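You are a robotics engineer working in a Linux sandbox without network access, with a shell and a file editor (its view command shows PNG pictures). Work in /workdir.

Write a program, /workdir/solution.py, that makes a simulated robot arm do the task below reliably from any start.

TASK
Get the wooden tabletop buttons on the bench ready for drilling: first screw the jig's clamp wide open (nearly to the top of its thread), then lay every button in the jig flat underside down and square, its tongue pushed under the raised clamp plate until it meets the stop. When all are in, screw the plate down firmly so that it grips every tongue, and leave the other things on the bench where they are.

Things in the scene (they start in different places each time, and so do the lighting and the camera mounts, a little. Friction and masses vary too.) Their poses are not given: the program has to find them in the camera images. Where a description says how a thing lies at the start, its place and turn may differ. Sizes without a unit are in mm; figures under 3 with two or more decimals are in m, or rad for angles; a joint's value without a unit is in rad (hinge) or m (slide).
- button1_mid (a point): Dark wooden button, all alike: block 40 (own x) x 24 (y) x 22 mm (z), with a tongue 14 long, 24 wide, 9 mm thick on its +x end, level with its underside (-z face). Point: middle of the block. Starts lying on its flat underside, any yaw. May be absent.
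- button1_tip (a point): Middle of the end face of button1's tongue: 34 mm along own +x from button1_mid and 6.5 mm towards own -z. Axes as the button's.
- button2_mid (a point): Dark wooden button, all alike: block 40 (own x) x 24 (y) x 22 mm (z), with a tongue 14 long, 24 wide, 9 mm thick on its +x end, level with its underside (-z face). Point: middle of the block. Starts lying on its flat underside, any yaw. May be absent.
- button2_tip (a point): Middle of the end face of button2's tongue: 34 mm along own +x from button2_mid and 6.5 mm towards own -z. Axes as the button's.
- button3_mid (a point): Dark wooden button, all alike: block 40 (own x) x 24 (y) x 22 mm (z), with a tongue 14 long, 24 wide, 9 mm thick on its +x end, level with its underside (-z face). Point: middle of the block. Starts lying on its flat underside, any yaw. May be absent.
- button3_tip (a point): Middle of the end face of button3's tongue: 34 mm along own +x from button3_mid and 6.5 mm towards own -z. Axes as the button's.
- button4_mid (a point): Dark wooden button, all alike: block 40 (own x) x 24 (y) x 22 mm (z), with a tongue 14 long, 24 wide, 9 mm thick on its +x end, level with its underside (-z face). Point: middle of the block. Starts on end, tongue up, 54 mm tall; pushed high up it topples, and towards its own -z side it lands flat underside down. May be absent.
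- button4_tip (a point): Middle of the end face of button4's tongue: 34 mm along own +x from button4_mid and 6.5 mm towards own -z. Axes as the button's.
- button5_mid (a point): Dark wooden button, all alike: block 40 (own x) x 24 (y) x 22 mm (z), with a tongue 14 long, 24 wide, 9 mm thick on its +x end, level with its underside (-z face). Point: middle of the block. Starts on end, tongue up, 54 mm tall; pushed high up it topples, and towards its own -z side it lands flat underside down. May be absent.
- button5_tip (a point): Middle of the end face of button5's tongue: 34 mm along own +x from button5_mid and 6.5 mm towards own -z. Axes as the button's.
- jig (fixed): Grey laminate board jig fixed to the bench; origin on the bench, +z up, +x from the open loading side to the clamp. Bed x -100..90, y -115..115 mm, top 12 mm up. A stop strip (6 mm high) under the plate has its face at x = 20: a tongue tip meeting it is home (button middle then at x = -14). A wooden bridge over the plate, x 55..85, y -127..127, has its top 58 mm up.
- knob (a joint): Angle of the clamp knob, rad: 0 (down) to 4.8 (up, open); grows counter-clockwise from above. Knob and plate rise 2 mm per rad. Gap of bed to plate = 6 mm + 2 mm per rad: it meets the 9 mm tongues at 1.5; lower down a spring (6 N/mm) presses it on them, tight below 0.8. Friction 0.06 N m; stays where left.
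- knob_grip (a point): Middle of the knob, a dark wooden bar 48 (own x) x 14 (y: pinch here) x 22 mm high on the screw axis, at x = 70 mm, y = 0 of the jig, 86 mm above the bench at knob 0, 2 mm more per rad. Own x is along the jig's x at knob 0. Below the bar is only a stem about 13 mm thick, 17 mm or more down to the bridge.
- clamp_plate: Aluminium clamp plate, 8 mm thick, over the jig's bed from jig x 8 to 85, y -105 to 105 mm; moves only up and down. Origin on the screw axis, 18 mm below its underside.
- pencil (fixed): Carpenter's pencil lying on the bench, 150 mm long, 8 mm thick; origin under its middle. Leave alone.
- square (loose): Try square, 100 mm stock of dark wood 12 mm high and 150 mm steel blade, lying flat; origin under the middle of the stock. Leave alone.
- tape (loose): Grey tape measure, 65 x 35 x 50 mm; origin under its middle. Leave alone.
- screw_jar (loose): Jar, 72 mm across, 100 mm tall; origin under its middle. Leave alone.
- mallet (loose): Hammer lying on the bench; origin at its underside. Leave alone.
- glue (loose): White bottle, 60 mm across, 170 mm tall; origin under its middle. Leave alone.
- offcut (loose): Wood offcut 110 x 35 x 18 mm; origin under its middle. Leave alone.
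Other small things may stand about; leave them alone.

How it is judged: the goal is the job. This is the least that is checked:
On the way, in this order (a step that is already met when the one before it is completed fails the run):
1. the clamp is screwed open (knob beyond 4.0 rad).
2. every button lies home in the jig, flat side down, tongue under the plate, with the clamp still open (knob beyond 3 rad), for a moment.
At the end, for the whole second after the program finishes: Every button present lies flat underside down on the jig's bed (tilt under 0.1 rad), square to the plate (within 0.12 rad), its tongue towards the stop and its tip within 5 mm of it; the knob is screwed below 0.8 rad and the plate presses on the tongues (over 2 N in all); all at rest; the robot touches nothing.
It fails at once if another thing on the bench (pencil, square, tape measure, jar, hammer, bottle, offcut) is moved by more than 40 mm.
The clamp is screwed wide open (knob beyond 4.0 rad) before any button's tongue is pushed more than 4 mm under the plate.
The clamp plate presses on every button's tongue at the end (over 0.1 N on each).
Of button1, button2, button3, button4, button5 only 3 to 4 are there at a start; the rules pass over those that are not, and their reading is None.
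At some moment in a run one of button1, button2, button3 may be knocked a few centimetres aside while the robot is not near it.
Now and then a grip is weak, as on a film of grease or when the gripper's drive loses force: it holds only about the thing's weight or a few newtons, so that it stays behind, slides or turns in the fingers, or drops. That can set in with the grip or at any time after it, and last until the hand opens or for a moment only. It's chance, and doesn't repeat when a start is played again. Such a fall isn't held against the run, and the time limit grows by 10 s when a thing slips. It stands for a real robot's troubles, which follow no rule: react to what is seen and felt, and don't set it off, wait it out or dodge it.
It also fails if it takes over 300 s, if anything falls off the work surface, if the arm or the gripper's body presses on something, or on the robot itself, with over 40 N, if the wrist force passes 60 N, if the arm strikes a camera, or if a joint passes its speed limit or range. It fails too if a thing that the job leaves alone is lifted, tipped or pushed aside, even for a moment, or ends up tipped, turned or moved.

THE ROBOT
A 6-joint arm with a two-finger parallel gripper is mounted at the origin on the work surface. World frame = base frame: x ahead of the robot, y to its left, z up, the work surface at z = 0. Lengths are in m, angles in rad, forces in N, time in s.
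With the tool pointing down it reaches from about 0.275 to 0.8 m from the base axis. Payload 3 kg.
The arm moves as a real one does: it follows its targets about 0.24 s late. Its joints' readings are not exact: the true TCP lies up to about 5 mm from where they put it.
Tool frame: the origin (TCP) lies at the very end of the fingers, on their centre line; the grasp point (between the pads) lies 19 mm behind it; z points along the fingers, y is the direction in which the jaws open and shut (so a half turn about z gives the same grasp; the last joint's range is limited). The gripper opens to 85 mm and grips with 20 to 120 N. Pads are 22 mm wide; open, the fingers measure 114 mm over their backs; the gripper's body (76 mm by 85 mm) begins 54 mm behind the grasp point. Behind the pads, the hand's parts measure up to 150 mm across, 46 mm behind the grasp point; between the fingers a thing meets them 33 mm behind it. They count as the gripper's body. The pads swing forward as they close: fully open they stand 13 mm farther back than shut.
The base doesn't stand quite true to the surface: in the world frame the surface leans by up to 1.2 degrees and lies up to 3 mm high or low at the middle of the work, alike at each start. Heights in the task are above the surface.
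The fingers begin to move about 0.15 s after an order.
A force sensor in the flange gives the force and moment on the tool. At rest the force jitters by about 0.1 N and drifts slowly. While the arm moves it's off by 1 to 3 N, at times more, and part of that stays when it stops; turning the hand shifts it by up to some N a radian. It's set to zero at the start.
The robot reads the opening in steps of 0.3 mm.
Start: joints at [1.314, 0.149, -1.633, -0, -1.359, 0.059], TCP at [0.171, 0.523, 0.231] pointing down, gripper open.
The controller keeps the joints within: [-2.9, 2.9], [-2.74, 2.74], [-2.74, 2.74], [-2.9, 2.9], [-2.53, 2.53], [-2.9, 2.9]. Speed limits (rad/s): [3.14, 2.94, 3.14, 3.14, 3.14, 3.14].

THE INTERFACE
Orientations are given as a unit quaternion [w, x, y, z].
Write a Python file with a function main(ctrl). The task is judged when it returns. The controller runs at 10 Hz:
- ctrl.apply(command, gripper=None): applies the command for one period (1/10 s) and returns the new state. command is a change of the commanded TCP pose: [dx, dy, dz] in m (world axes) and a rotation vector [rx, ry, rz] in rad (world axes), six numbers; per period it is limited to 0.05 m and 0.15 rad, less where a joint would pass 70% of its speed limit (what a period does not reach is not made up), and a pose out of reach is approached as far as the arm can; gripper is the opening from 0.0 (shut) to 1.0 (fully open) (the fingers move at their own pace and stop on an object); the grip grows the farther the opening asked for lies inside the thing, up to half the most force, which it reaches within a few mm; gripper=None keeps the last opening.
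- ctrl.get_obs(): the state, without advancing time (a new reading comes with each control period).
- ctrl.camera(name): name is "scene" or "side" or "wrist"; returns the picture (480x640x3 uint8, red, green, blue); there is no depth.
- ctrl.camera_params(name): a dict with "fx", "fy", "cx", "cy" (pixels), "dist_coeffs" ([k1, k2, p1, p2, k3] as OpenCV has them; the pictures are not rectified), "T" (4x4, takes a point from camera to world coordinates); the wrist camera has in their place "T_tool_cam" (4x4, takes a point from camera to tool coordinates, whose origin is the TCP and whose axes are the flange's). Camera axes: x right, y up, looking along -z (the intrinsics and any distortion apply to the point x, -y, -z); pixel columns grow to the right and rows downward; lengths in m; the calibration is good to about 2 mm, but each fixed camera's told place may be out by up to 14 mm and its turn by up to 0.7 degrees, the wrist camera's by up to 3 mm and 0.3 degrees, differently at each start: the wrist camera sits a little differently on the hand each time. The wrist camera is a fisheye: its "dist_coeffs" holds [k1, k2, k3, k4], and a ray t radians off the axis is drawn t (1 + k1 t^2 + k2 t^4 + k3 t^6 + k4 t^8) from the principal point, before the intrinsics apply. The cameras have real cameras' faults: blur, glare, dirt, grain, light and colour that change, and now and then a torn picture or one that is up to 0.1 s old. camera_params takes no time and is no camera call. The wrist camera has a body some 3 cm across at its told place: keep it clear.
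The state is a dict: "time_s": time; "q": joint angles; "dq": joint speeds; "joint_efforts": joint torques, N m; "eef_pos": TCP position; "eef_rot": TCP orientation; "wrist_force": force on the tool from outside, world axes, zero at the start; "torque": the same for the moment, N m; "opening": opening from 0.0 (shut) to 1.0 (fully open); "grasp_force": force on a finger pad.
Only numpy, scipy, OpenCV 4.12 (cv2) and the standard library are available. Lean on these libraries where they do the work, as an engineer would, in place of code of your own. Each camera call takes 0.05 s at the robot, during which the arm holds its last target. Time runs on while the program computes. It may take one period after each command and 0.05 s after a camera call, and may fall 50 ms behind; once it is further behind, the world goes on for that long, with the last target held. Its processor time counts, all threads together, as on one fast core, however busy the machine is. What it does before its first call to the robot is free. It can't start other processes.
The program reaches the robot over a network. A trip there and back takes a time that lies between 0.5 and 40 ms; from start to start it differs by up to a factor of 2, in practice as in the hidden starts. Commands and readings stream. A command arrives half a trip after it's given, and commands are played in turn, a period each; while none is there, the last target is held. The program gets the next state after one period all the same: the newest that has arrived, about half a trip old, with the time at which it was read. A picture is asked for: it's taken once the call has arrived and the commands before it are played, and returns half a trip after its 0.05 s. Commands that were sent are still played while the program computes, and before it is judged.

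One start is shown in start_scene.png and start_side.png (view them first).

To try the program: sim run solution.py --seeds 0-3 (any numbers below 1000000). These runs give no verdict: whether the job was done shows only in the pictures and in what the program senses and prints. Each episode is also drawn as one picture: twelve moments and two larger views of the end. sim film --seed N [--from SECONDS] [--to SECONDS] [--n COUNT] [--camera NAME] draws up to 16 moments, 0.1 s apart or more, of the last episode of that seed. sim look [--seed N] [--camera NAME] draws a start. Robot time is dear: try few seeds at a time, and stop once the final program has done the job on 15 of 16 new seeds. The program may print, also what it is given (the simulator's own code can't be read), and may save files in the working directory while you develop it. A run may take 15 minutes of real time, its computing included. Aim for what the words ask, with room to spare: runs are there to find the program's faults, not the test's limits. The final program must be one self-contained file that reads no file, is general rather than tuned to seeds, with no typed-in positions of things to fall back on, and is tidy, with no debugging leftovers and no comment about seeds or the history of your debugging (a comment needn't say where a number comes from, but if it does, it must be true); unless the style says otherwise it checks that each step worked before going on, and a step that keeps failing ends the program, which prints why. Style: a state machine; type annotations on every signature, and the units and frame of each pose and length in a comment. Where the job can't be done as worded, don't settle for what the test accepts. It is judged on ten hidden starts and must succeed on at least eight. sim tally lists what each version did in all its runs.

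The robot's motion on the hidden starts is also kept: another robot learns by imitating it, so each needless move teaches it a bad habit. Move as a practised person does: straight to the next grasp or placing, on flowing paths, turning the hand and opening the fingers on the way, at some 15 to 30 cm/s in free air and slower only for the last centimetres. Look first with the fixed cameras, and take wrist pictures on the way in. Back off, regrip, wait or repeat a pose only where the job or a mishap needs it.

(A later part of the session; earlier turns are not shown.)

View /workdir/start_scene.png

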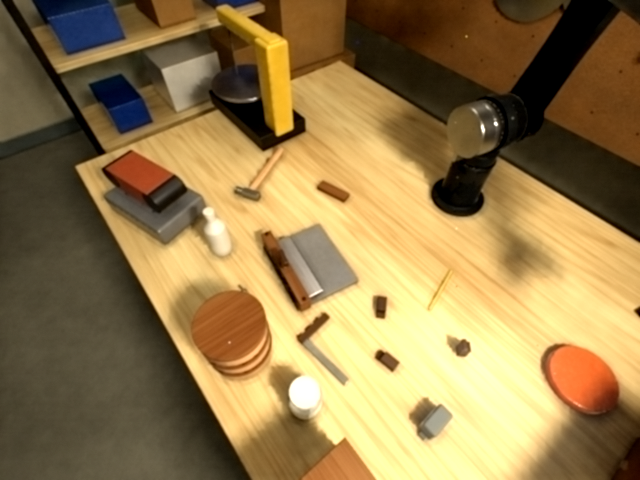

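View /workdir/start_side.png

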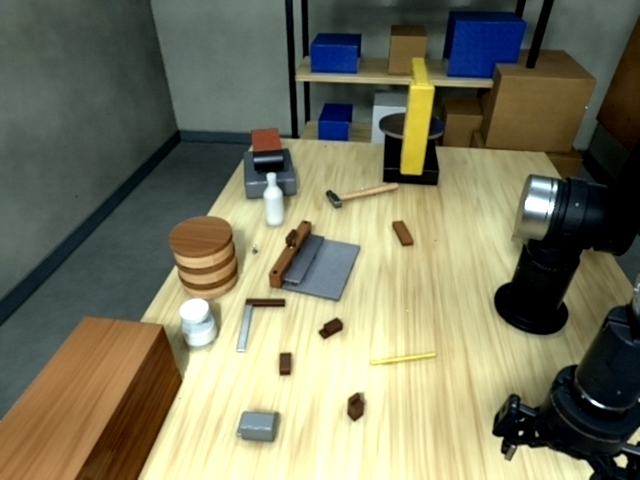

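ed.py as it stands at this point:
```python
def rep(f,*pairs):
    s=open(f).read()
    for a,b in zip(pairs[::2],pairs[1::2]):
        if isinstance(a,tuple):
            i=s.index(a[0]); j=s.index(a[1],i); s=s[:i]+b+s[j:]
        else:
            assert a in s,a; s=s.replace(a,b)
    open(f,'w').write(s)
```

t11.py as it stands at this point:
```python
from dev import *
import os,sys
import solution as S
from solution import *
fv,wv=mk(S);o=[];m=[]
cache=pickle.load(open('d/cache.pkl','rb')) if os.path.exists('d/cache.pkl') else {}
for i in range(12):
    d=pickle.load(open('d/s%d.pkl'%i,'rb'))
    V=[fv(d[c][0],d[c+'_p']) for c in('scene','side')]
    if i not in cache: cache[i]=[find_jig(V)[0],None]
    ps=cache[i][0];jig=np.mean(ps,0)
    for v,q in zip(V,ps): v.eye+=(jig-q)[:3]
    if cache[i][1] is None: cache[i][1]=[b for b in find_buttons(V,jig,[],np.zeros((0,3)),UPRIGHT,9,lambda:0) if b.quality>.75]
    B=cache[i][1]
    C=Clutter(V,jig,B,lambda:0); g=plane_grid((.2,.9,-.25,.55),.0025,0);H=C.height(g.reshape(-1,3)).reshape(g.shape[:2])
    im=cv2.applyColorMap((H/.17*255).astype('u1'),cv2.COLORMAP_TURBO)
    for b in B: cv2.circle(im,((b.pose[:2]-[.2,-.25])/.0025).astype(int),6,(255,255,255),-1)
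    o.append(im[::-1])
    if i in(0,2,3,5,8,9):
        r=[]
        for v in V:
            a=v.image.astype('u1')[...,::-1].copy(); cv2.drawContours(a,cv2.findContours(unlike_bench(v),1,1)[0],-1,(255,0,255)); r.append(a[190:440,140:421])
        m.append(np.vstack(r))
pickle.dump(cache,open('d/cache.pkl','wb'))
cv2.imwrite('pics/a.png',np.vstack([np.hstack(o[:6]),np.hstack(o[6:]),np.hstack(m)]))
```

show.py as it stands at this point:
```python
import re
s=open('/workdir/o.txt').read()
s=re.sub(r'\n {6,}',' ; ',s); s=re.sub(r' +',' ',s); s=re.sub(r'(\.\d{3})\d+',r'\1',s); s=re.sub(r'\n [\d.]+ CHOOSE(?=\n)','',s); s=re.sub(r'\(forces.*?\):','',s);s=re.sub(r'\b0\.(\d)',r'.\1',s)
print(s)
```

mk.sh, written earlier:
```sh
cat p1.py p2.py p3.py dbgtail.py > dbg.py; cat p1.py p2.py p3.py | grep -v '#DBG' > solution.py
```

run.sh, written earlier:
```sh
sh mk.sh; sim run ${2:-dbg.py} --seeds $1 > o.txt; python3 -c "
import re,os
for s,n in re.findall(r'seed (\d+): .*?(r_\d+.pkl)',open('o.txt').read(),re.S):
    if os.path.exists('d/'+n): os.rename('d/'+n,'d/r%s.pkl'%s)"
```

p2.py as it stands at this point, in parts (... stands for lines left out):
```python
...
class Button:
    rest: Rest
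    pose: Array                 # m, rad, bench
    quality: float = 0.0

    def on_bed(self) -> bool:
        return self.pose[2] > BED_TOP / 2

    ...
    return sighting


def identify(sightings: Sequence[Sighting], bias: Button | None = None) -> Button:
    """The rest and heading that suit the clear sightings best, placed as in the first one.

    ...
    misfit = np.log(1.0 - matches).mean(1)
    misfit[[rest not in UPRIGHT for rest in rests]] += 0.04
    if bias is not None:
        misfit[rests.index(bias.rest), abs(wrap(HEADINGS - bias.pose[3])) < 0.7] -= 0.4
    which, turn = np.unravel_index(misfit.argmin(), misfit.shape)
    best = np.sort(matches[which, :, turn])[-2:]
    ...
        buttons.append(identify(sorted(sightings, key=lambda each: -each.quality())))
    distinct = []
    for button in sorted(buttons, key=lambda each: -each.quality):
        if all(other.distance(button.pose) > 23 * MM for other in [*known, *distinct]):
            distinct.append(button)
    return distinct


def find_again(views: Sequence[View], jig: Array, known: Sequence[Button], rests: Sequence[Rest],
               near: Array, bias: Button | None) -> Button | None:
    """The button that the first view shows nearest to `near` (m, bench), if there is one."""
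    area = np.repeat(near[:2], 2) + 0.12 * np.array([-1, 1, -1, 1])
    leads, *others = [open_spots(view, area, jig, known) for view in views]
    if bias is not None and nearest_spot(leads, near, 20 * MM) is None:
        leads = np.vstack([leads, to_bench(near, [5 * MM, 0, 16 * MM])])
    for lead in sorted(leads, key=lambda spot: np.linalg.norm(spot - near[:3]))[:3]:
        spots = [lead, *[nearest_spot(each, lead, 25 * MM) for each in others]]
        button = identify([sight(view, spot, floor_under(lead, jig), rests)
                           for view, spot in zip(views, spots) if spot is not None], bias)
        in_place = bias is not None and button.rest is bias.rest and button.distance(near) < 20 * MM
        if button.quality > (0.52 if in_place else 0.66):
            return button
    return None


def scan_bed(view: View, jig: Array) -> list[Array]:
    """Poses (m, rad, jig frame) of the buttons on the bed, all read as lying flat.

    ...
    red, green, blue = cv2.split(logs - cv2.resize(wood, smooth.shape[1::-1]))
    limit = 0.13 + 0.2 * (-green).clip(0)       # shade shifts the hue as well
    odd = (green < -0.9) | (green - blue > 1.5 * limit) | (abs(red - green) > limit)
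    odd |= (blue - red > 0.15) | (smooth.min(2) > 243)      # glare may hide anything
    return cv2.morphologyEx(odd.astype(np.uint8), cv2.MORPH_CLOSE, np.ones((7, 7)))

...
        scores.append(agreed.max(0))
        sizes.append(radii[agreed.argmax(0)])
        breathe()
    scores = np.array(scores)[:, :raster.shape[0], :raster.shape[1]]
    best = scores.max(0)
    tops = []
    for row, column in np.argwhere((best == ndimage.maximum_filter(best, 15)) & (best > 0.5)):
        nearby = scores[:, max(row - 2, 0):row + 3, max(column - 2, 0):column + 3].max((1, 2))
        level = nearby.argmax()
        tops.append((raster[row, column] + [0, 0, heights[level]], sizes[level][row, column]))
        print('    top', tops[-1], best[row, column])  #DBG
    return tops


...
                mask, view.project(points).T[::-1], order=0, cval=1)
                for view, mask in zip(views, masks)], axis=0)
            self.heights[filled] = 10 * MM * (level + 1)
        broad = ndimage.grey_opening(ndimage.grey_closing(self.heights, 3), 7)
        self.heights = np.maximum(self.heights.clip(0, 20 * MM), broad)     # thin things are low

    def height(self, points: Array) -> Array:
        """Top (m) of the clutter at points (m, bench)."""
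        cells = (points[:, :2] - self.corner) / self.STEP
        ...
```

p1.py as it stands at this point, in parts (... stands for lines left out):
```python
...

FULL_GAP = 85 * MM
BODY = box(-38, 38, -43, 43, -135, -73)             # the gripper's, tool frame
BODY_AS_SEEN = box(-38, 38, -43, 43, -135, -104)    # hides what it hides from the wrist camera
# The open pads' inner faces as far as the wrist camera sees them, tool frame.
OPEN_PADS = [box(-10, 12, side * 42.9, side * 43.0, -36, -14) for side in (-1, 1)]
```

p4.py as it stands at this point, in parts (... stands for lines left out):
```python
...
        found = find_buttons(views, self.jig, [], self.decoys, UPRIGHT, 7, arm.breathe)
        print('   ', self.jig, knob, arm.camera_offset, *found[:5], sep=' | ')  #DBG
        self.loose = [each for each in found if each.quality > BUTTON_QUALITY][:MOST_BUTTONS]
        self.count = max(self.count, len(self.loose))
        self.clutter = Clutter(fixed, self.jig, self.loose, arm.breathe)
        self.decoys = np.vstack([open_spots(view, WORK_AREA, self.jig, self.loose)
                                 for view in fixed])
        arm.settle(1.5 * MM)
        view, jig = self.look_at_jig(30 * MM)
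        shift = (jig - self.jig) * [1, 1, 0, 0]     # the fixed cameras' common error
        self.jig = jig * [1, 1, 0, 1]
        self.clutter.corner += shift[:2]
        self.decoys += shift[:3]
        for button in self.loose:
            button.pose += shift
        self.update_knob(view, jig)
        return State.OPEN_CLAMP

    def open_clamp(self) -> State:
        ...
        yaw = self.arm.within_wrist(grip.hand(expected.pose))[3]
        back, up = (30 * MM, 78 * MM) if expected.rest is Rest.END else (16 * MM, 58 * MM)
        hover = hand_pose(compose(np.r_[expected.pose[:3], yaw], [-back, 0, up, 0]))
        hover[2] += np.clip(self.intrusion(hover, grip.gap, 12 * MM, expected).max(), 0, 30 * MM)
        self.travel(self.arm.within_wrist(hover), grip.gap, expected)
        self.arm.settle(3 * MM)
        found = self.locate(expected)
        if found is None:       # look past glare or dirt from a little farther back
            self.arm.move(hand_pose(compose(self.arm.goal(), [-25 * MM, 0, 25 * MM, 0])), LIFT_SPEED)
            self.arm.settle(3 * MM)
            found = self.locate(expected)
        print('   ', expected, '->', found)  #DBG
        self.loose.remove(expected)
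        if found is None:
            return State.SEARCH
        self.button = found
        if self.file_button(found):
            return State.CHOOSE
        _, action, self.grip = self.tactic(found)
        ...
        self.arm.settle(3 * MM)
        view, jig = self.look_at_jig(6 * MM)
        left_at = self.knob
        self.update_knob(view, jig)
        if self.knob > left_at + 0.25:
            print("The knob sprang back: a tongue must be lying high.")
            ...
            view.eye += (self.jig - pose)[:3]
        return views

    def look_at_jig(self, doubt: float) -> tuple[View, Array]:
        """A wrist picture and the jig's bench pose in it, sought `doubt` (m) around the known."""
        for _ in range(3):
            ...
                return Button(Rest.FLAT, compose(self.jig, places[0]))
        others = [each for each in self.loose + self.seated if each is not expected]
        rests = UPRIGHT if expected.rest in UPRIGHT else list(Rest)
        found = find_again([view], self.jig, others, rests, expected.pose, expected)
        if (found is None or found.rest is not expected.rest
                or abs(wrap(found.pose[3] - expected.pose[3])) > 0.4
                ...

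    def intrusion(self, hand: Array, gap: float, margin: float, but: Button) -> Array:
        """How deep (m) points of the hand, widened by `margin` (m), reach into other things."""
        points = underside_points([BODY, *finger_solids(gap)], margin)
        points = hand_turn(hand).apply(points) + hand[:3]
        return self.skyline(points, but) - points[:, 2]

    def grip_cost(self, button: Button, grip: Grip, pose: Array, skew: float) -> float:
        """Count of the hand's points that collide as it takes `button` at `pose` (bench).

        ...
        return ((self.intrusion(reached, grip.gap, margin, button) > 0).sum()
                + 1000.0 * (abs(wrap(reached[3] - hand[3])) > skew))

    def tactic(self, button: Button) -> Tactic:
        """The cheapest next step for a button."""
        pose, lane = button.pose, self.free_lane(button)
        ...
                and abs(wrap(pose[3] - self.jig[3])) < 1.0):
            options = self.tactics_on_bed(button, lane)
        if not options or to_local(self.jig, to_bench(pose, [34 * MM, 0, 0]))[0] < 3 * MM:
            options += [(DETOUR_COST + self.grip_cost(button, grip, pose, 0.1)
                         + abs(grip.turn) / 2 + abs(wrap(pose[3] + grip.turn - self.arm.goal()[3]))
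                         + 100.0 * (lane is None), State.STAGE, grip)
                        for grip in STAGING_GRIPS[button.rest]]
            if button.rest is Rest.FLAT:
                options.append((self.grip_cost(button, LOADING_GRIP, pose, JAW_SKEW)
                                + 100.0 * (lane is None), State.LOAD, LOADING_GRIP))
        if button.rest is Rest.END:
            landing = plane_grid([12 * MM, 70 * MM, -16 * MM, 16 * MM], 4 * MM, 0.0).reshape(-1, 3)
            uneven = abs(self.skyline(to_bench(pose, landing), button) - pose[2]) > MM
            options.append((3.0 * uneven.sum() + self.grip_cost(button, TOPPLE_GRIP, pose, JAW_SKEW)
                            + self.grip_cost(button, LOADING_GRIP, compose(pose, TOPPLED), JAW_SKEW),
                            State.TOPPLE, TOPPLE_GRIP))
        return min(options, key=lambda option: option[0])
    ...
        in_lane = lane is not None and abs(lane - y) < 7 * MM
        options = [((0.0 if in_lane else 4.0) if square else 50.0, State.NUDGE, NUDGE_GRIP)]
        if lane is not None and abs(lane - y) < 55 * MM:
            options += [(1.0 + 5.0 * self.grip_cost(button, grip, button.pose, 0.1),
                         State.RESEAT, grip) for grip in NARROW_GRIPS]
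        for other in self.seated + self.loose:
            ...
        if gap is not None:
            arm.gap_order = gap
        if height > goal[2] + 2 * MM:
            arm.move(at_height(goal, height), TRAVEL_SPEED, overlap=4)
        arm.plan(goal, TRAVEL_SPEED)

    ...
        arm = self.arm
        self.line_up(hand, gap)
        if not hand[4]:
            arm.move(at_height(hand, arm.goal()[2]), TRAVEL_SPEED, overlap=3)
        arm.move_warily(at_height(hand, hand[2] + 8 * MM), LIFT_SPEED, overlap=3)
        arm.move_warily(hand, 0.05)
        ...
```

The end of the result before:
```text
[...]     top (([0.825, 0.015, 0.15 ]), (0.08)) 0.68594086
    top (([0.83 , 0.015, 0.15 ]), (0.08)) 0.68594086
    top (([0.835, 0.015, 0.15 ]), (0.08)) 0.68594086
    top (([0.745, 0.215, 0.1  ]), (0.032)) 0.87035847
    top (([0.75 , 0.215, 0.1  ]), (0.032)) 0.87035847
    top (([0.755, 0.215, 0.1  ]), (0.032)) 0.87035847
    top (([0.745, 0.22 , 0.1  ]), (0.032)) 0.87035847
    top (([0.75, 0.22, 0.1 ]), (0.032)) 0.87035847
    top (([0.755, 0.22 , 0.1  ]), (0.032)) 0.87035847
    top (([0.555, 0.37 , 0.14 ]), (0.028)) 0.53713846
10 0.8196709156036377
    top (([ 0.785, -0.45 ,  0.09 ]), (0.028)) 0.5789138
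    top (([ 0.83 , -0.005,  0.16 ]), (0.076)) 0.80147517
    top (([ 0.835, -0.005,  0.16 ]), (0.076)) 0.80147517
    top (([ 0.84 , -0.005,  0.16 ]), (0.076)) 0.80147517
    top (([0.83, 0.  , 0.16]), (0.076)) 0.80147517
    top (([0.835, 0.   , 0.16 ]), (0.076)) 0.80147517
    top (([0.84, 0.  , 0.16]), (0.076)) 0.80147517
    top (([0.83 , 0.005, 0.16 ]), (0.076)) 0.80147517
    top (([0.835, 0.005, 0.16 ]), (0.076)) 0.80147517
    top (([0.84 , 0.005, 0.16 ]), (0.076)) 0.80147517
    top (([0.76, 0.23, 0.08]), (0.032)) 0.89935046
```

```bash
cd /workdir; python3 - <<'E'
from ed import rep
rep('p2.py',("    best = scores.max(0)\n","    return tops"),'''    best = cv2.GaussianBlur(scores.max(0), None, 0.6)
    tops = []
    for row, column in np.argwhere((best == ndimage.maximum_filter(best, 15)) & (best > 0.585)):
        level = scores[:, row, column].argmax()
        tops.append((raster[row, column] + [0, 0, heights[level]], sizes[level][row, column]))
''',
"        breathe()\n    scores = np.array(scores)[","        breathe()\n    scores = np.array(scores)[",
("        broad = ndimage.grey_open","    def height("),'''        broad = ndimage.grey_opening(ndimage.grey_closing(self.heights, 3), 6)
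        self.heights = np.where(broad > 25 * MM, broad + 10 * MM,
                                self.heights.clip(0, 20 * MM))      # thin things are low
        for middle, radius in round_tops(views, breathe):
            within = np.linalg.norm((raster - middle)[..., :2], axis=2) < radius + 6 * MM
            self.heights[within] = middle[2] + radius / 2       # the rim may not be the highest

''',"(blue - red > 0.15)","(blue - red > 0.12)",
"bias: Button | None = None) -> Button:","bias: Button | None = None) -> Button:",
"< 0.7] -= 0.4","< 0.7] -= (\n            0.4 / matches.shape[1])",
("def find_again(","def scan_bed"),'''def find_again(views: Sequence[View], jig: Array, known: Sequence[Button], rests: Sequence[Rest],
               expected: Button) -> Button | None:
    """The button that the first view shows nearest to the `expected` one, if there is any."""
    near = to_bench(expected.pose, [5 * MM, 0, 16 * MM])
    area = np.repeat(near[:2], 2) + 0.13 * np.array([-1, 1, -1, 1])
    leads, *others = [open_spots(view, area, jig, known) for view in views]
    leads = sorted(leads, key=lambda spot: np.linalg.norm(spot - near))[:3]
    for lead in [*leads, near]:     # glare can hide the spot and yet leave the outline
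        spots = [lead, *[nearest_spot(each, lead, 25 * MM) for each in others]]
        button = identify([sight(view, spot, floor_under(lead, jig), rests)
                           for view, spot in zip(views, spots) if spot is not None], expected)
        if button.quality > (0.55 if button.resembles(expected) else 0.66):
            return button
    return None


''',
"    def on_bed(self)",'''    def resembles(self, other: Button) -> bool:
        return (self.rest is other.rest and self.distance(other.pose) < 20 * MM
                and abs(wrap(self.pose[3] - other.pose[3])) < 0.4)

    def on_bed(self)''')
rep('p1.py',"BODY_AS_SEEN =","CAMERA_BODY = box(55, 89, -31, 3, -161, -127)\nBODY_AS_SEEN =","# hides what it hides from the wrist camera","# the part of it that blocks the wrist camera")
rep('p4.py',"[BODY, *finger","[BODY, CAMERA_BODY, *finger",
("        found = find_again([view], ","        if found is None:\n            return None"),"""        found = find_again([view], self.jig, others, rests, expected)
        if found is None or not found.resembles(expected):
            print('    surprise', found)  #DBG
            found = find_again([view, *self.fixed_views()], self.jig, others, list(Rest), expected)
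""",
"self.grip_cost(button, grip, pose, 0.1)\n                         + abs","self.grip_cost(button, grip, pose)\n                         + abs",
", pose, JAW_SKEW)",", pose)","TOPPLED), JAW_SKEW)","TOPPLED))","button.pose, 0.1)","button.pose)",
("    def grip_cost(","    def tactic("),'''    def grip_cost(self, button: Button, grip: Grip, pose: Array) -> float:
        """Count of the hand's points that collide as it takes `button` at `pose` (bench).

        More is added if the wrist falls short of the grip's yaw.
        """
        hand = grip.hand(pose)
        reached = self.arm.within_wrist(hand)
        skew = abs(wrap(reached[3] - hand[3]))
        margin = 2 * MM if button.on_bed() else 5 * MM
        return ((self.intrusion(reached, grip.gap, margin, button) > 0).sum()
                + 20.0 * skew * bool(grip.turn) + 1000.0 * (skew > JAW_SKEW))

''',
"0, 30 * MM)\n        self.travel(self.arm.within_wrist(hover)","0, 60 * MM)\n        self.travel(self.arm.within_wrist(hover)",
"TRAVEL_SPEED, overlap=4)","TRAVEL_SPEED, overlap=3)",
"        self.button = found\n        if self.file","""        if found.resembles(expected) and expected.rough:
            self.correct_map(found.pose - expected.pose)
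        self.button = found
        if self.file""",
("        shift = (jig - self.jig)","        self.update_knob(view, jig)\n        return State.OPEN"),"        self.correct_map(jig - self.jig)\n        self.jig = jig * [1, 1, 0, 1]\n",
"    def look_at_jig(",'''    def correct_map(self, error: Array) -> None:
        """Shift what only the fixed cameras have placed by their `error` (m, bench) nearby."""
        self.clutter.corner += error[:2]
        self.decoys[:, :2] += error[:2]
        for button in self.loose:
            if button.rough:
                button.pose[:2] += error[:2]

    def look_at_jig(''',
"        self.count = max(self.count, len(self.loose))\n","        self.count = max(self.count, len(self.loose))\n        for button in self.loose:\n            button.rough = True\n")
rep('p2.py',"    quality: float = 0.0\n","    quality: float = 0.0        # of its match with the pictures, up to 1\n    rough: bool = False         # placed by the first survey alone, like the clutter\n")
E
sh mk.sh; OMP_NUM_THREADS=1 python3 t11.py; sh run.sh 5,9,4,10 && python3 show.py | sed 's/ ; s[0-9]* -1[345] -*[0-9]* -*\.0[0-4]//g'
```

View /workdir/pics/a.png

```text
seed 5: ran (72.71 s, 1.8 s of it while the program computed)
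 peaks  {'wrist_N': 30.01, 'joint_speed': .47}
 printed:
 r_887019.pkl
 .0 SURVEY ; | [ .581 -.266 -0. -.089] | .661 | [-.000 -.000 -.000] | FLAT 352 365 -1.47 q0.91 | FLAT 535 259 -.84 q0.91 | FLAT 694 9 1.57 q0.88 | END 593 136 -.52 q0.86 | FLAT 692 102 -2.51 q0.72 ; jig [ .579 -.271 .000 -.101] .68 ; knob 1.57 .58 .76
 5.0 OPEN_CLAMP ; grip 13.7 11 ; knob 4.55 4.57 .69
 11.4 INSPECT ; support .81 END 591 132 -.52 q0.86 -> END 594 136 -.58 q0.80 ; cost 3.0
 14.2 TOPPLE
 15.3 INSPECT ; support .76 FLAT 620 119 -.58 q0.80 -> FLAT 619 119 -.58 q0.77 ; cost .0
 16.1 LOAD ; grip 23.4 22 ; felt -13.4
 22.9 CHECK
 22.9 INSPECT ; support .76 FLAT 536 259 -.84 q0.91 -> FLAT 538 254 -.83 q0.80 ; cost .0
 26.2 LOAD ; grip 23.4 22 ; felt -14.0
 33.5 CHECK
 33.5 INSPECT ; support .75 FLAT 355 361 -1.47 q0.91 -> FLAT 352 372 -1.48 q0.56 ; cost .0
 37.3 LOAD ; grip 23.4 22 ; felt -14.2
 45.2 CHECK
 45.2 INSPECT ; support .73 FLAT 694 15 1.57 q0.88 -> FLAT 694 7 1.58 q0.81 ; cost 15.703
 49.0 STAGE ; grip 40.1 53 ; s273 None ; s333 None
 55.5 INSPECT ; s2335 -64 79 .22 ; FLAT 524 -187 -.10 q0.81 -> FLAT 524 -186 .11 q0.00 ; cost .0
 57.5 LOAD ; grip 23.4 22 ; felt -13.4
 62.9 CHECK
 63.0 CHOOSE ; 
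 63.4 CLOSE_CLAMP ; grip 13.7 12 ; knob .37 .35 .74
 Done: all buttons lie home and the clamp is tight.
seed 9: ran (135.96 s, 7.34 s of it while the program computed)
 peaks  {'wrist_N': 24.39, 'joint_speed': .53}
 printed:
 r_879478.pkl
 .0 SURVEY ; | [ .577 -.163 -0. .117] | .545 | [ .001 -.000 .001] | FLAT 669 188 -1.78 q0.89 | END 475 130 .63 q0.88 | END 442 277 1.68 q0.82 | FLAT 661 32 -2.51 q0.67 | FLAT 323 -247 -1.47 q0.62 ; jig [ .578 -.191 .000 .117] .59 ; knob 1.57 .7 .65
 4.7 OPEN_CLAMP ; grip 13.7 10 ; knob 4.55 4.53 .6
 11.4 INSPECT ; support .77 END 476 102 .63 q0.88 -> END 479 110 .66 q0.84 ; cost .0
 13.7 TOPPLE
 14.9 INSPECT ; support .74 FLAT 503 129 .66 q0.84 -> FLAT 503 129 .67 q0.78 ; cost .0
 15.7 LOAD ; grip 23.4 22 ; felt -12.9
 21.9 CHECK
 22.0 INSPECT ; support .75 END 447 257 1.68 q0.82 -> END 446 267 1.66 q0.80 ; cost .0
 24.8 TOPPLE
 26.1 INSPECT ; support .77 FLAT 444 297 1.66 q0.80 -> FLAT 444 295 1.65 q0.88 ; cost .0
 26.8 LOAD ; grip 23.4 22 ; felt -13.2
 34.1 CHECK
 34.2 INSPECT ; support .7 FLAT 673 177 -1.78 q0.89 -> FLAT 681 168 -1.83 q0.71 ; cost 23.837
 36.8 STAGE ; grip 39.3 18
 43.0 INSPECT ; s2067 -65 60 .01 ; FLAT 507 -138 .12 q0.71 -> FLAT 506 -140 .13 q0.00 ; cost .0
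 45.0 NUDGE ; felt [-.044 .06 .020 .000]
 49.9 CHECK
 50.0 CHOOSE ; | END 567 -445 .84 q0.59 | END 462 -197 1.78 q0.52 | FLAT 133 -453 1.57 q0.52 | FLAT 510 -541 1.68 q0.43
 51.2 CLOSE_CLAMP ; grip 13.7 11 ; knob .37 .39 .7 ; s1091 -14 1 .06
 A loaded button does not lie home.
 58.4 OPEN_CLAMP ; grip 13.7 11 ; knob 4.55 4.53 .62
 65.1 SEARCH ; | BACK 662 5 -2.62 q0.71 | FLAT 554 -131 -3.04 q0.65 | BACK 564 342 -2.62 q0.59 | BACK 674 -446 2.20 q0.47
 66.0 CHOOSE ; | FLAT 551 335 .63 q0.65 | FLAT 615 111 2.20 q0.55 | FLAT 507 -344 -2.30 q0.50 | FLAT 380 -462 .52 q0.45
 66.6 CLOSE_CLAMP ; grip 13.7 11 ; knob .37 .39 .7
 A loaded button does not lie home.
 73.2 OPEN_CLAMP ; grip 13.7 11 ; knob 4.55 4.53 .62
 79.9 SEARCH ; | BACK 661 4 -2.62 q0.71 | FLAT 554 -131 -3.04 q0.64 | BACK 564 342 -2.62 q0.59 | BACK 674 -446 2.20 q0.48
 81.2 CHOOSE ; | FLAT 551 335 .63 q0.65 | FLAT 488 -439 -2.09 q0.57 | FLAT 615 110 2.20 q0.55 | FLAT 379 -461 .42 q0.47
 81.8 CLOSE_CLAMP ; grip 13.7 11 ; knob .37 .39 .71 ; s1052 -14 1 .05
 A loaded button does not lie home.
 88.6 OPEN_CLAMP ; grip 13.7 10 ; knob 4.55 4.57 .62
 95.2 SEARCH ; | BACK 661 4 -2.62 q0.71 | FLAT 552 -132 -3.04 q0.65 | BACK 564 342 -2.62 q0.59 | BACK 675 -445 2.20 q0.50
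 96.3 CHOOSE ; | FLAT 551 335 .63 q0.65 | FLAT 489 -439 -2.09 q0.57 | FLAT 615 111 2.20 q0.55 | FLAT 379 -461 .42 q0.46
 96.9 CLOSE_CLAMP ; grip 13.7 12 ; knob .37 .35 .71
 A loaded button does not lie home.
 103.8 OPEN_CLAMP ; grip 13.7 10 ; knob 4.55 4.53 .62
 110.6 SEARCH ; | BACK 662 5 -2.62 q0.71 | FLAT 555 -126 -3.04 q0.65 | BACK 564 342 -2.62 q0.59 | BACK 675 -445 2.20 q0.51
 111.7 CHOOSE ; | FLAT 551 335 .63 q0.65 | FLAT 498 -355 .73 q0.57 | FLAT 615 111 2.20 q0.55 | FLAT 379 -461 .42 q0.46
 112.3 CLOSE_CLAMP ; grip 13.7 11 ; knob .37 .39 .7 ; s1089 -14 0 .05
 A loaded button does not lie home.
 119.1 OPEN_CLAMP ; grip 13.7 11 ; knob 4.55 4.53 .63
 125.8 SEARCH ; | BACK 662 5 -2.62 q0.71 | FLAT 554 -131 -3.04 q0.64 | BACK 564 342 -2.62 q0.59 | BACK 675 -445 2.20 q0.48
 127.1 CHOOSE ; | FLAT 551 335 .63 q0.65 | FLAT 498 -355 .73 q0.58 | FLAT 615 110 2.20 q0.55 | FLAT 380 -462 .52 q0.46
 127.7 CLOSE_CLAMP ; grip 13.7 11 ; knob .37 .39 .7 ; s1107 -14 1 .05
 A loaded button does not lie home.
 Stopped: step OPEN_CLAMP keeps failing.
seed 4: ran (63.34 s, 1.97 s of it while the program computed)
 peaks  {'wrist_N': 23.82, 'joint_speed': .53}
 printed:
 r_892169.pkl
 .0 SURVEY ; | [ .620 -.154 -0. -.168] | 1.007 | [ .000 .000 -.002 ] | FLAT 633 114 -.21 q0.88 | END 395 334 .73 q0.87 | END 583 166 .52 q0.87 | FLAT 476 241 2.93 q0.86 | FLAT 259 -243 -1.36 q0.64 ; jig [ .626 -.164 .000 -.187] .67 ; knob 1.57 .85 .7
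 4.8 OPEN_CLAMP ; grip 13.7 11 ; knob 4.55 4.56 .74
 11.1 INSPECT ; support .76 FLAT 640 105 -.21 q0.88 -> FLAT 641 110 -.21 q0.82 ; cost .0
 13.3 LOAD ; grip 23.4 22 ; felt -13.9
 19.5 CHECK
 19.6 INSPECT ; support .64 END 590 162 .52 q0.87 -> END 591 164 .58 q0.79 ; cost .0
 22.0 TOPPLE
 23.1 INSPECT ; support .77 FLAT 617 181 .58 q0.79 -> FLAT 616 180 .58 q0.82 ; cost .0
 23.9 LOAD ; grip 23.4 22 ; felt -13.8
 30.6 CHECK
 30.7 INSPECT ; support .73 FLAT 484 238 2.93 q0.86 -> FLAT 484 243 2.96 q0.82 ; cost .0
 34.1 LOAD ; grip 23.4 22 ; felt -15.5
 41.5 CHECK
 41.6 INSPECT ; support .49 END 403 336 .73 q0.87 -> END 400 339 .69 q0.62 ; cost .0
 44.4 TOPPLE
 45.6 INSPECT ; support .73 FLAT 424 359 .69 q0.62 -> FLAT 425 357 .66 q0.82 ; cost .0
 46.3 LOAD ; grip 23.4 22 ; felt -14.0
 53.5 CHECK
 53.5 CHOOSE ; 
 54.1 CLOSE_CLAMP ; grip 13.7 13 ; knob .37 .39 .7
 Done: all buttons lie home and the clamp is tight.
seed 10: ran (60.87 s, 1.43 s of it while the program computed)
 peaks  {'wrist_N': 26.72, 'joint_speed': .46}
 printed:
 r_879918.pkl
 .0 SURVEY ; | [ .480 -.240 -0. -.153] | 1.588 | [ .002 .002 -.001] | FLAT 583 263 -2.09 q0.88 | FLAT 494 365 2.30 q0.87 | END 425 165 .84 q0.87 | FLAT 641 28 .52 q0.62 | FLAT 257 -308 -1.57 q0.60 ; jig [ .479 -.262 .000 -.158] .73 ; knob 1.57 1.55 .71
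 4.6 OPEN_CLAMP ; grip 13.7 11 ; knob 4.55 4.57 .73
 10.6 INSPECT ; support .67 END 424 143 .84 q0.87 -> END 426 150 .90 q0.83 ; cost .0
 13.1 TOPPLE
 14.2 INSPECT ; support .77 FLAT 446 175 .90 q0.83 -> FLAT 445 174 .92 q0.86 ; cost .0
 15.0 LOAD ; grip 23.4 22 ; felt -14.2
 21.5 CHECK
 21.6 INSPECT ; support .74 FLAT 584 248 -2.09 q0.88 -> FLAT 584 262 -2.11 q0.82 ; cost .0
 24.9 LOAD ; grip 23.4 22 ; felt -15.1
 32.0 CHECK
 32.1 INSPECT ; surprise FLAT 529 348 2.41 q0.81 ; support .74 FLAT 496 364 2.30 q0.87 -> FLAT 530 348 2.42 q0.81 ; cost 12.241
 35.4 INSPECT ; support .65 FLAT 530 348 2.42 q0.81 -> FLAT 529 347 2.42 q0.76 ; cost 10.786
 37.6 STAGE ; grip 39.3 18
 44.2 INSPECT ; s2253 -64 62 -.02 ; FLAT 426 -192 -.16 q0.76 -> FLAT 426 -192 -.18 q0.00 ; cost .0
 46.3 NUDGE ; felt [-.044 .062 .020 -.000]
 51.0 CHECK
 51.1 CHOOSE ; | END 263 -306 1.88 q0.61 | FLAT 266 -274 -1.57 q0.61 | FLAT 640 6 .52 q0.61 | FLAT 365 -254 -2.93 q0.56
 52.6 CLOSE_CLAMP ; grip 13.7 13 ; knob .37 .35 .73
 Done: all buttons lie home and the clamp is tight.
seed 4 drawn, picture: /workdir/pics/film_38_4.png
seed 5 drawn, picture: /workdir/pics/film_38_5.png
seed 9 drawn, picture: /workdir/pics/film_38_9.png
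seed 10 drawn, picture: /workdir/pics/film_38_10.png
4 run
```

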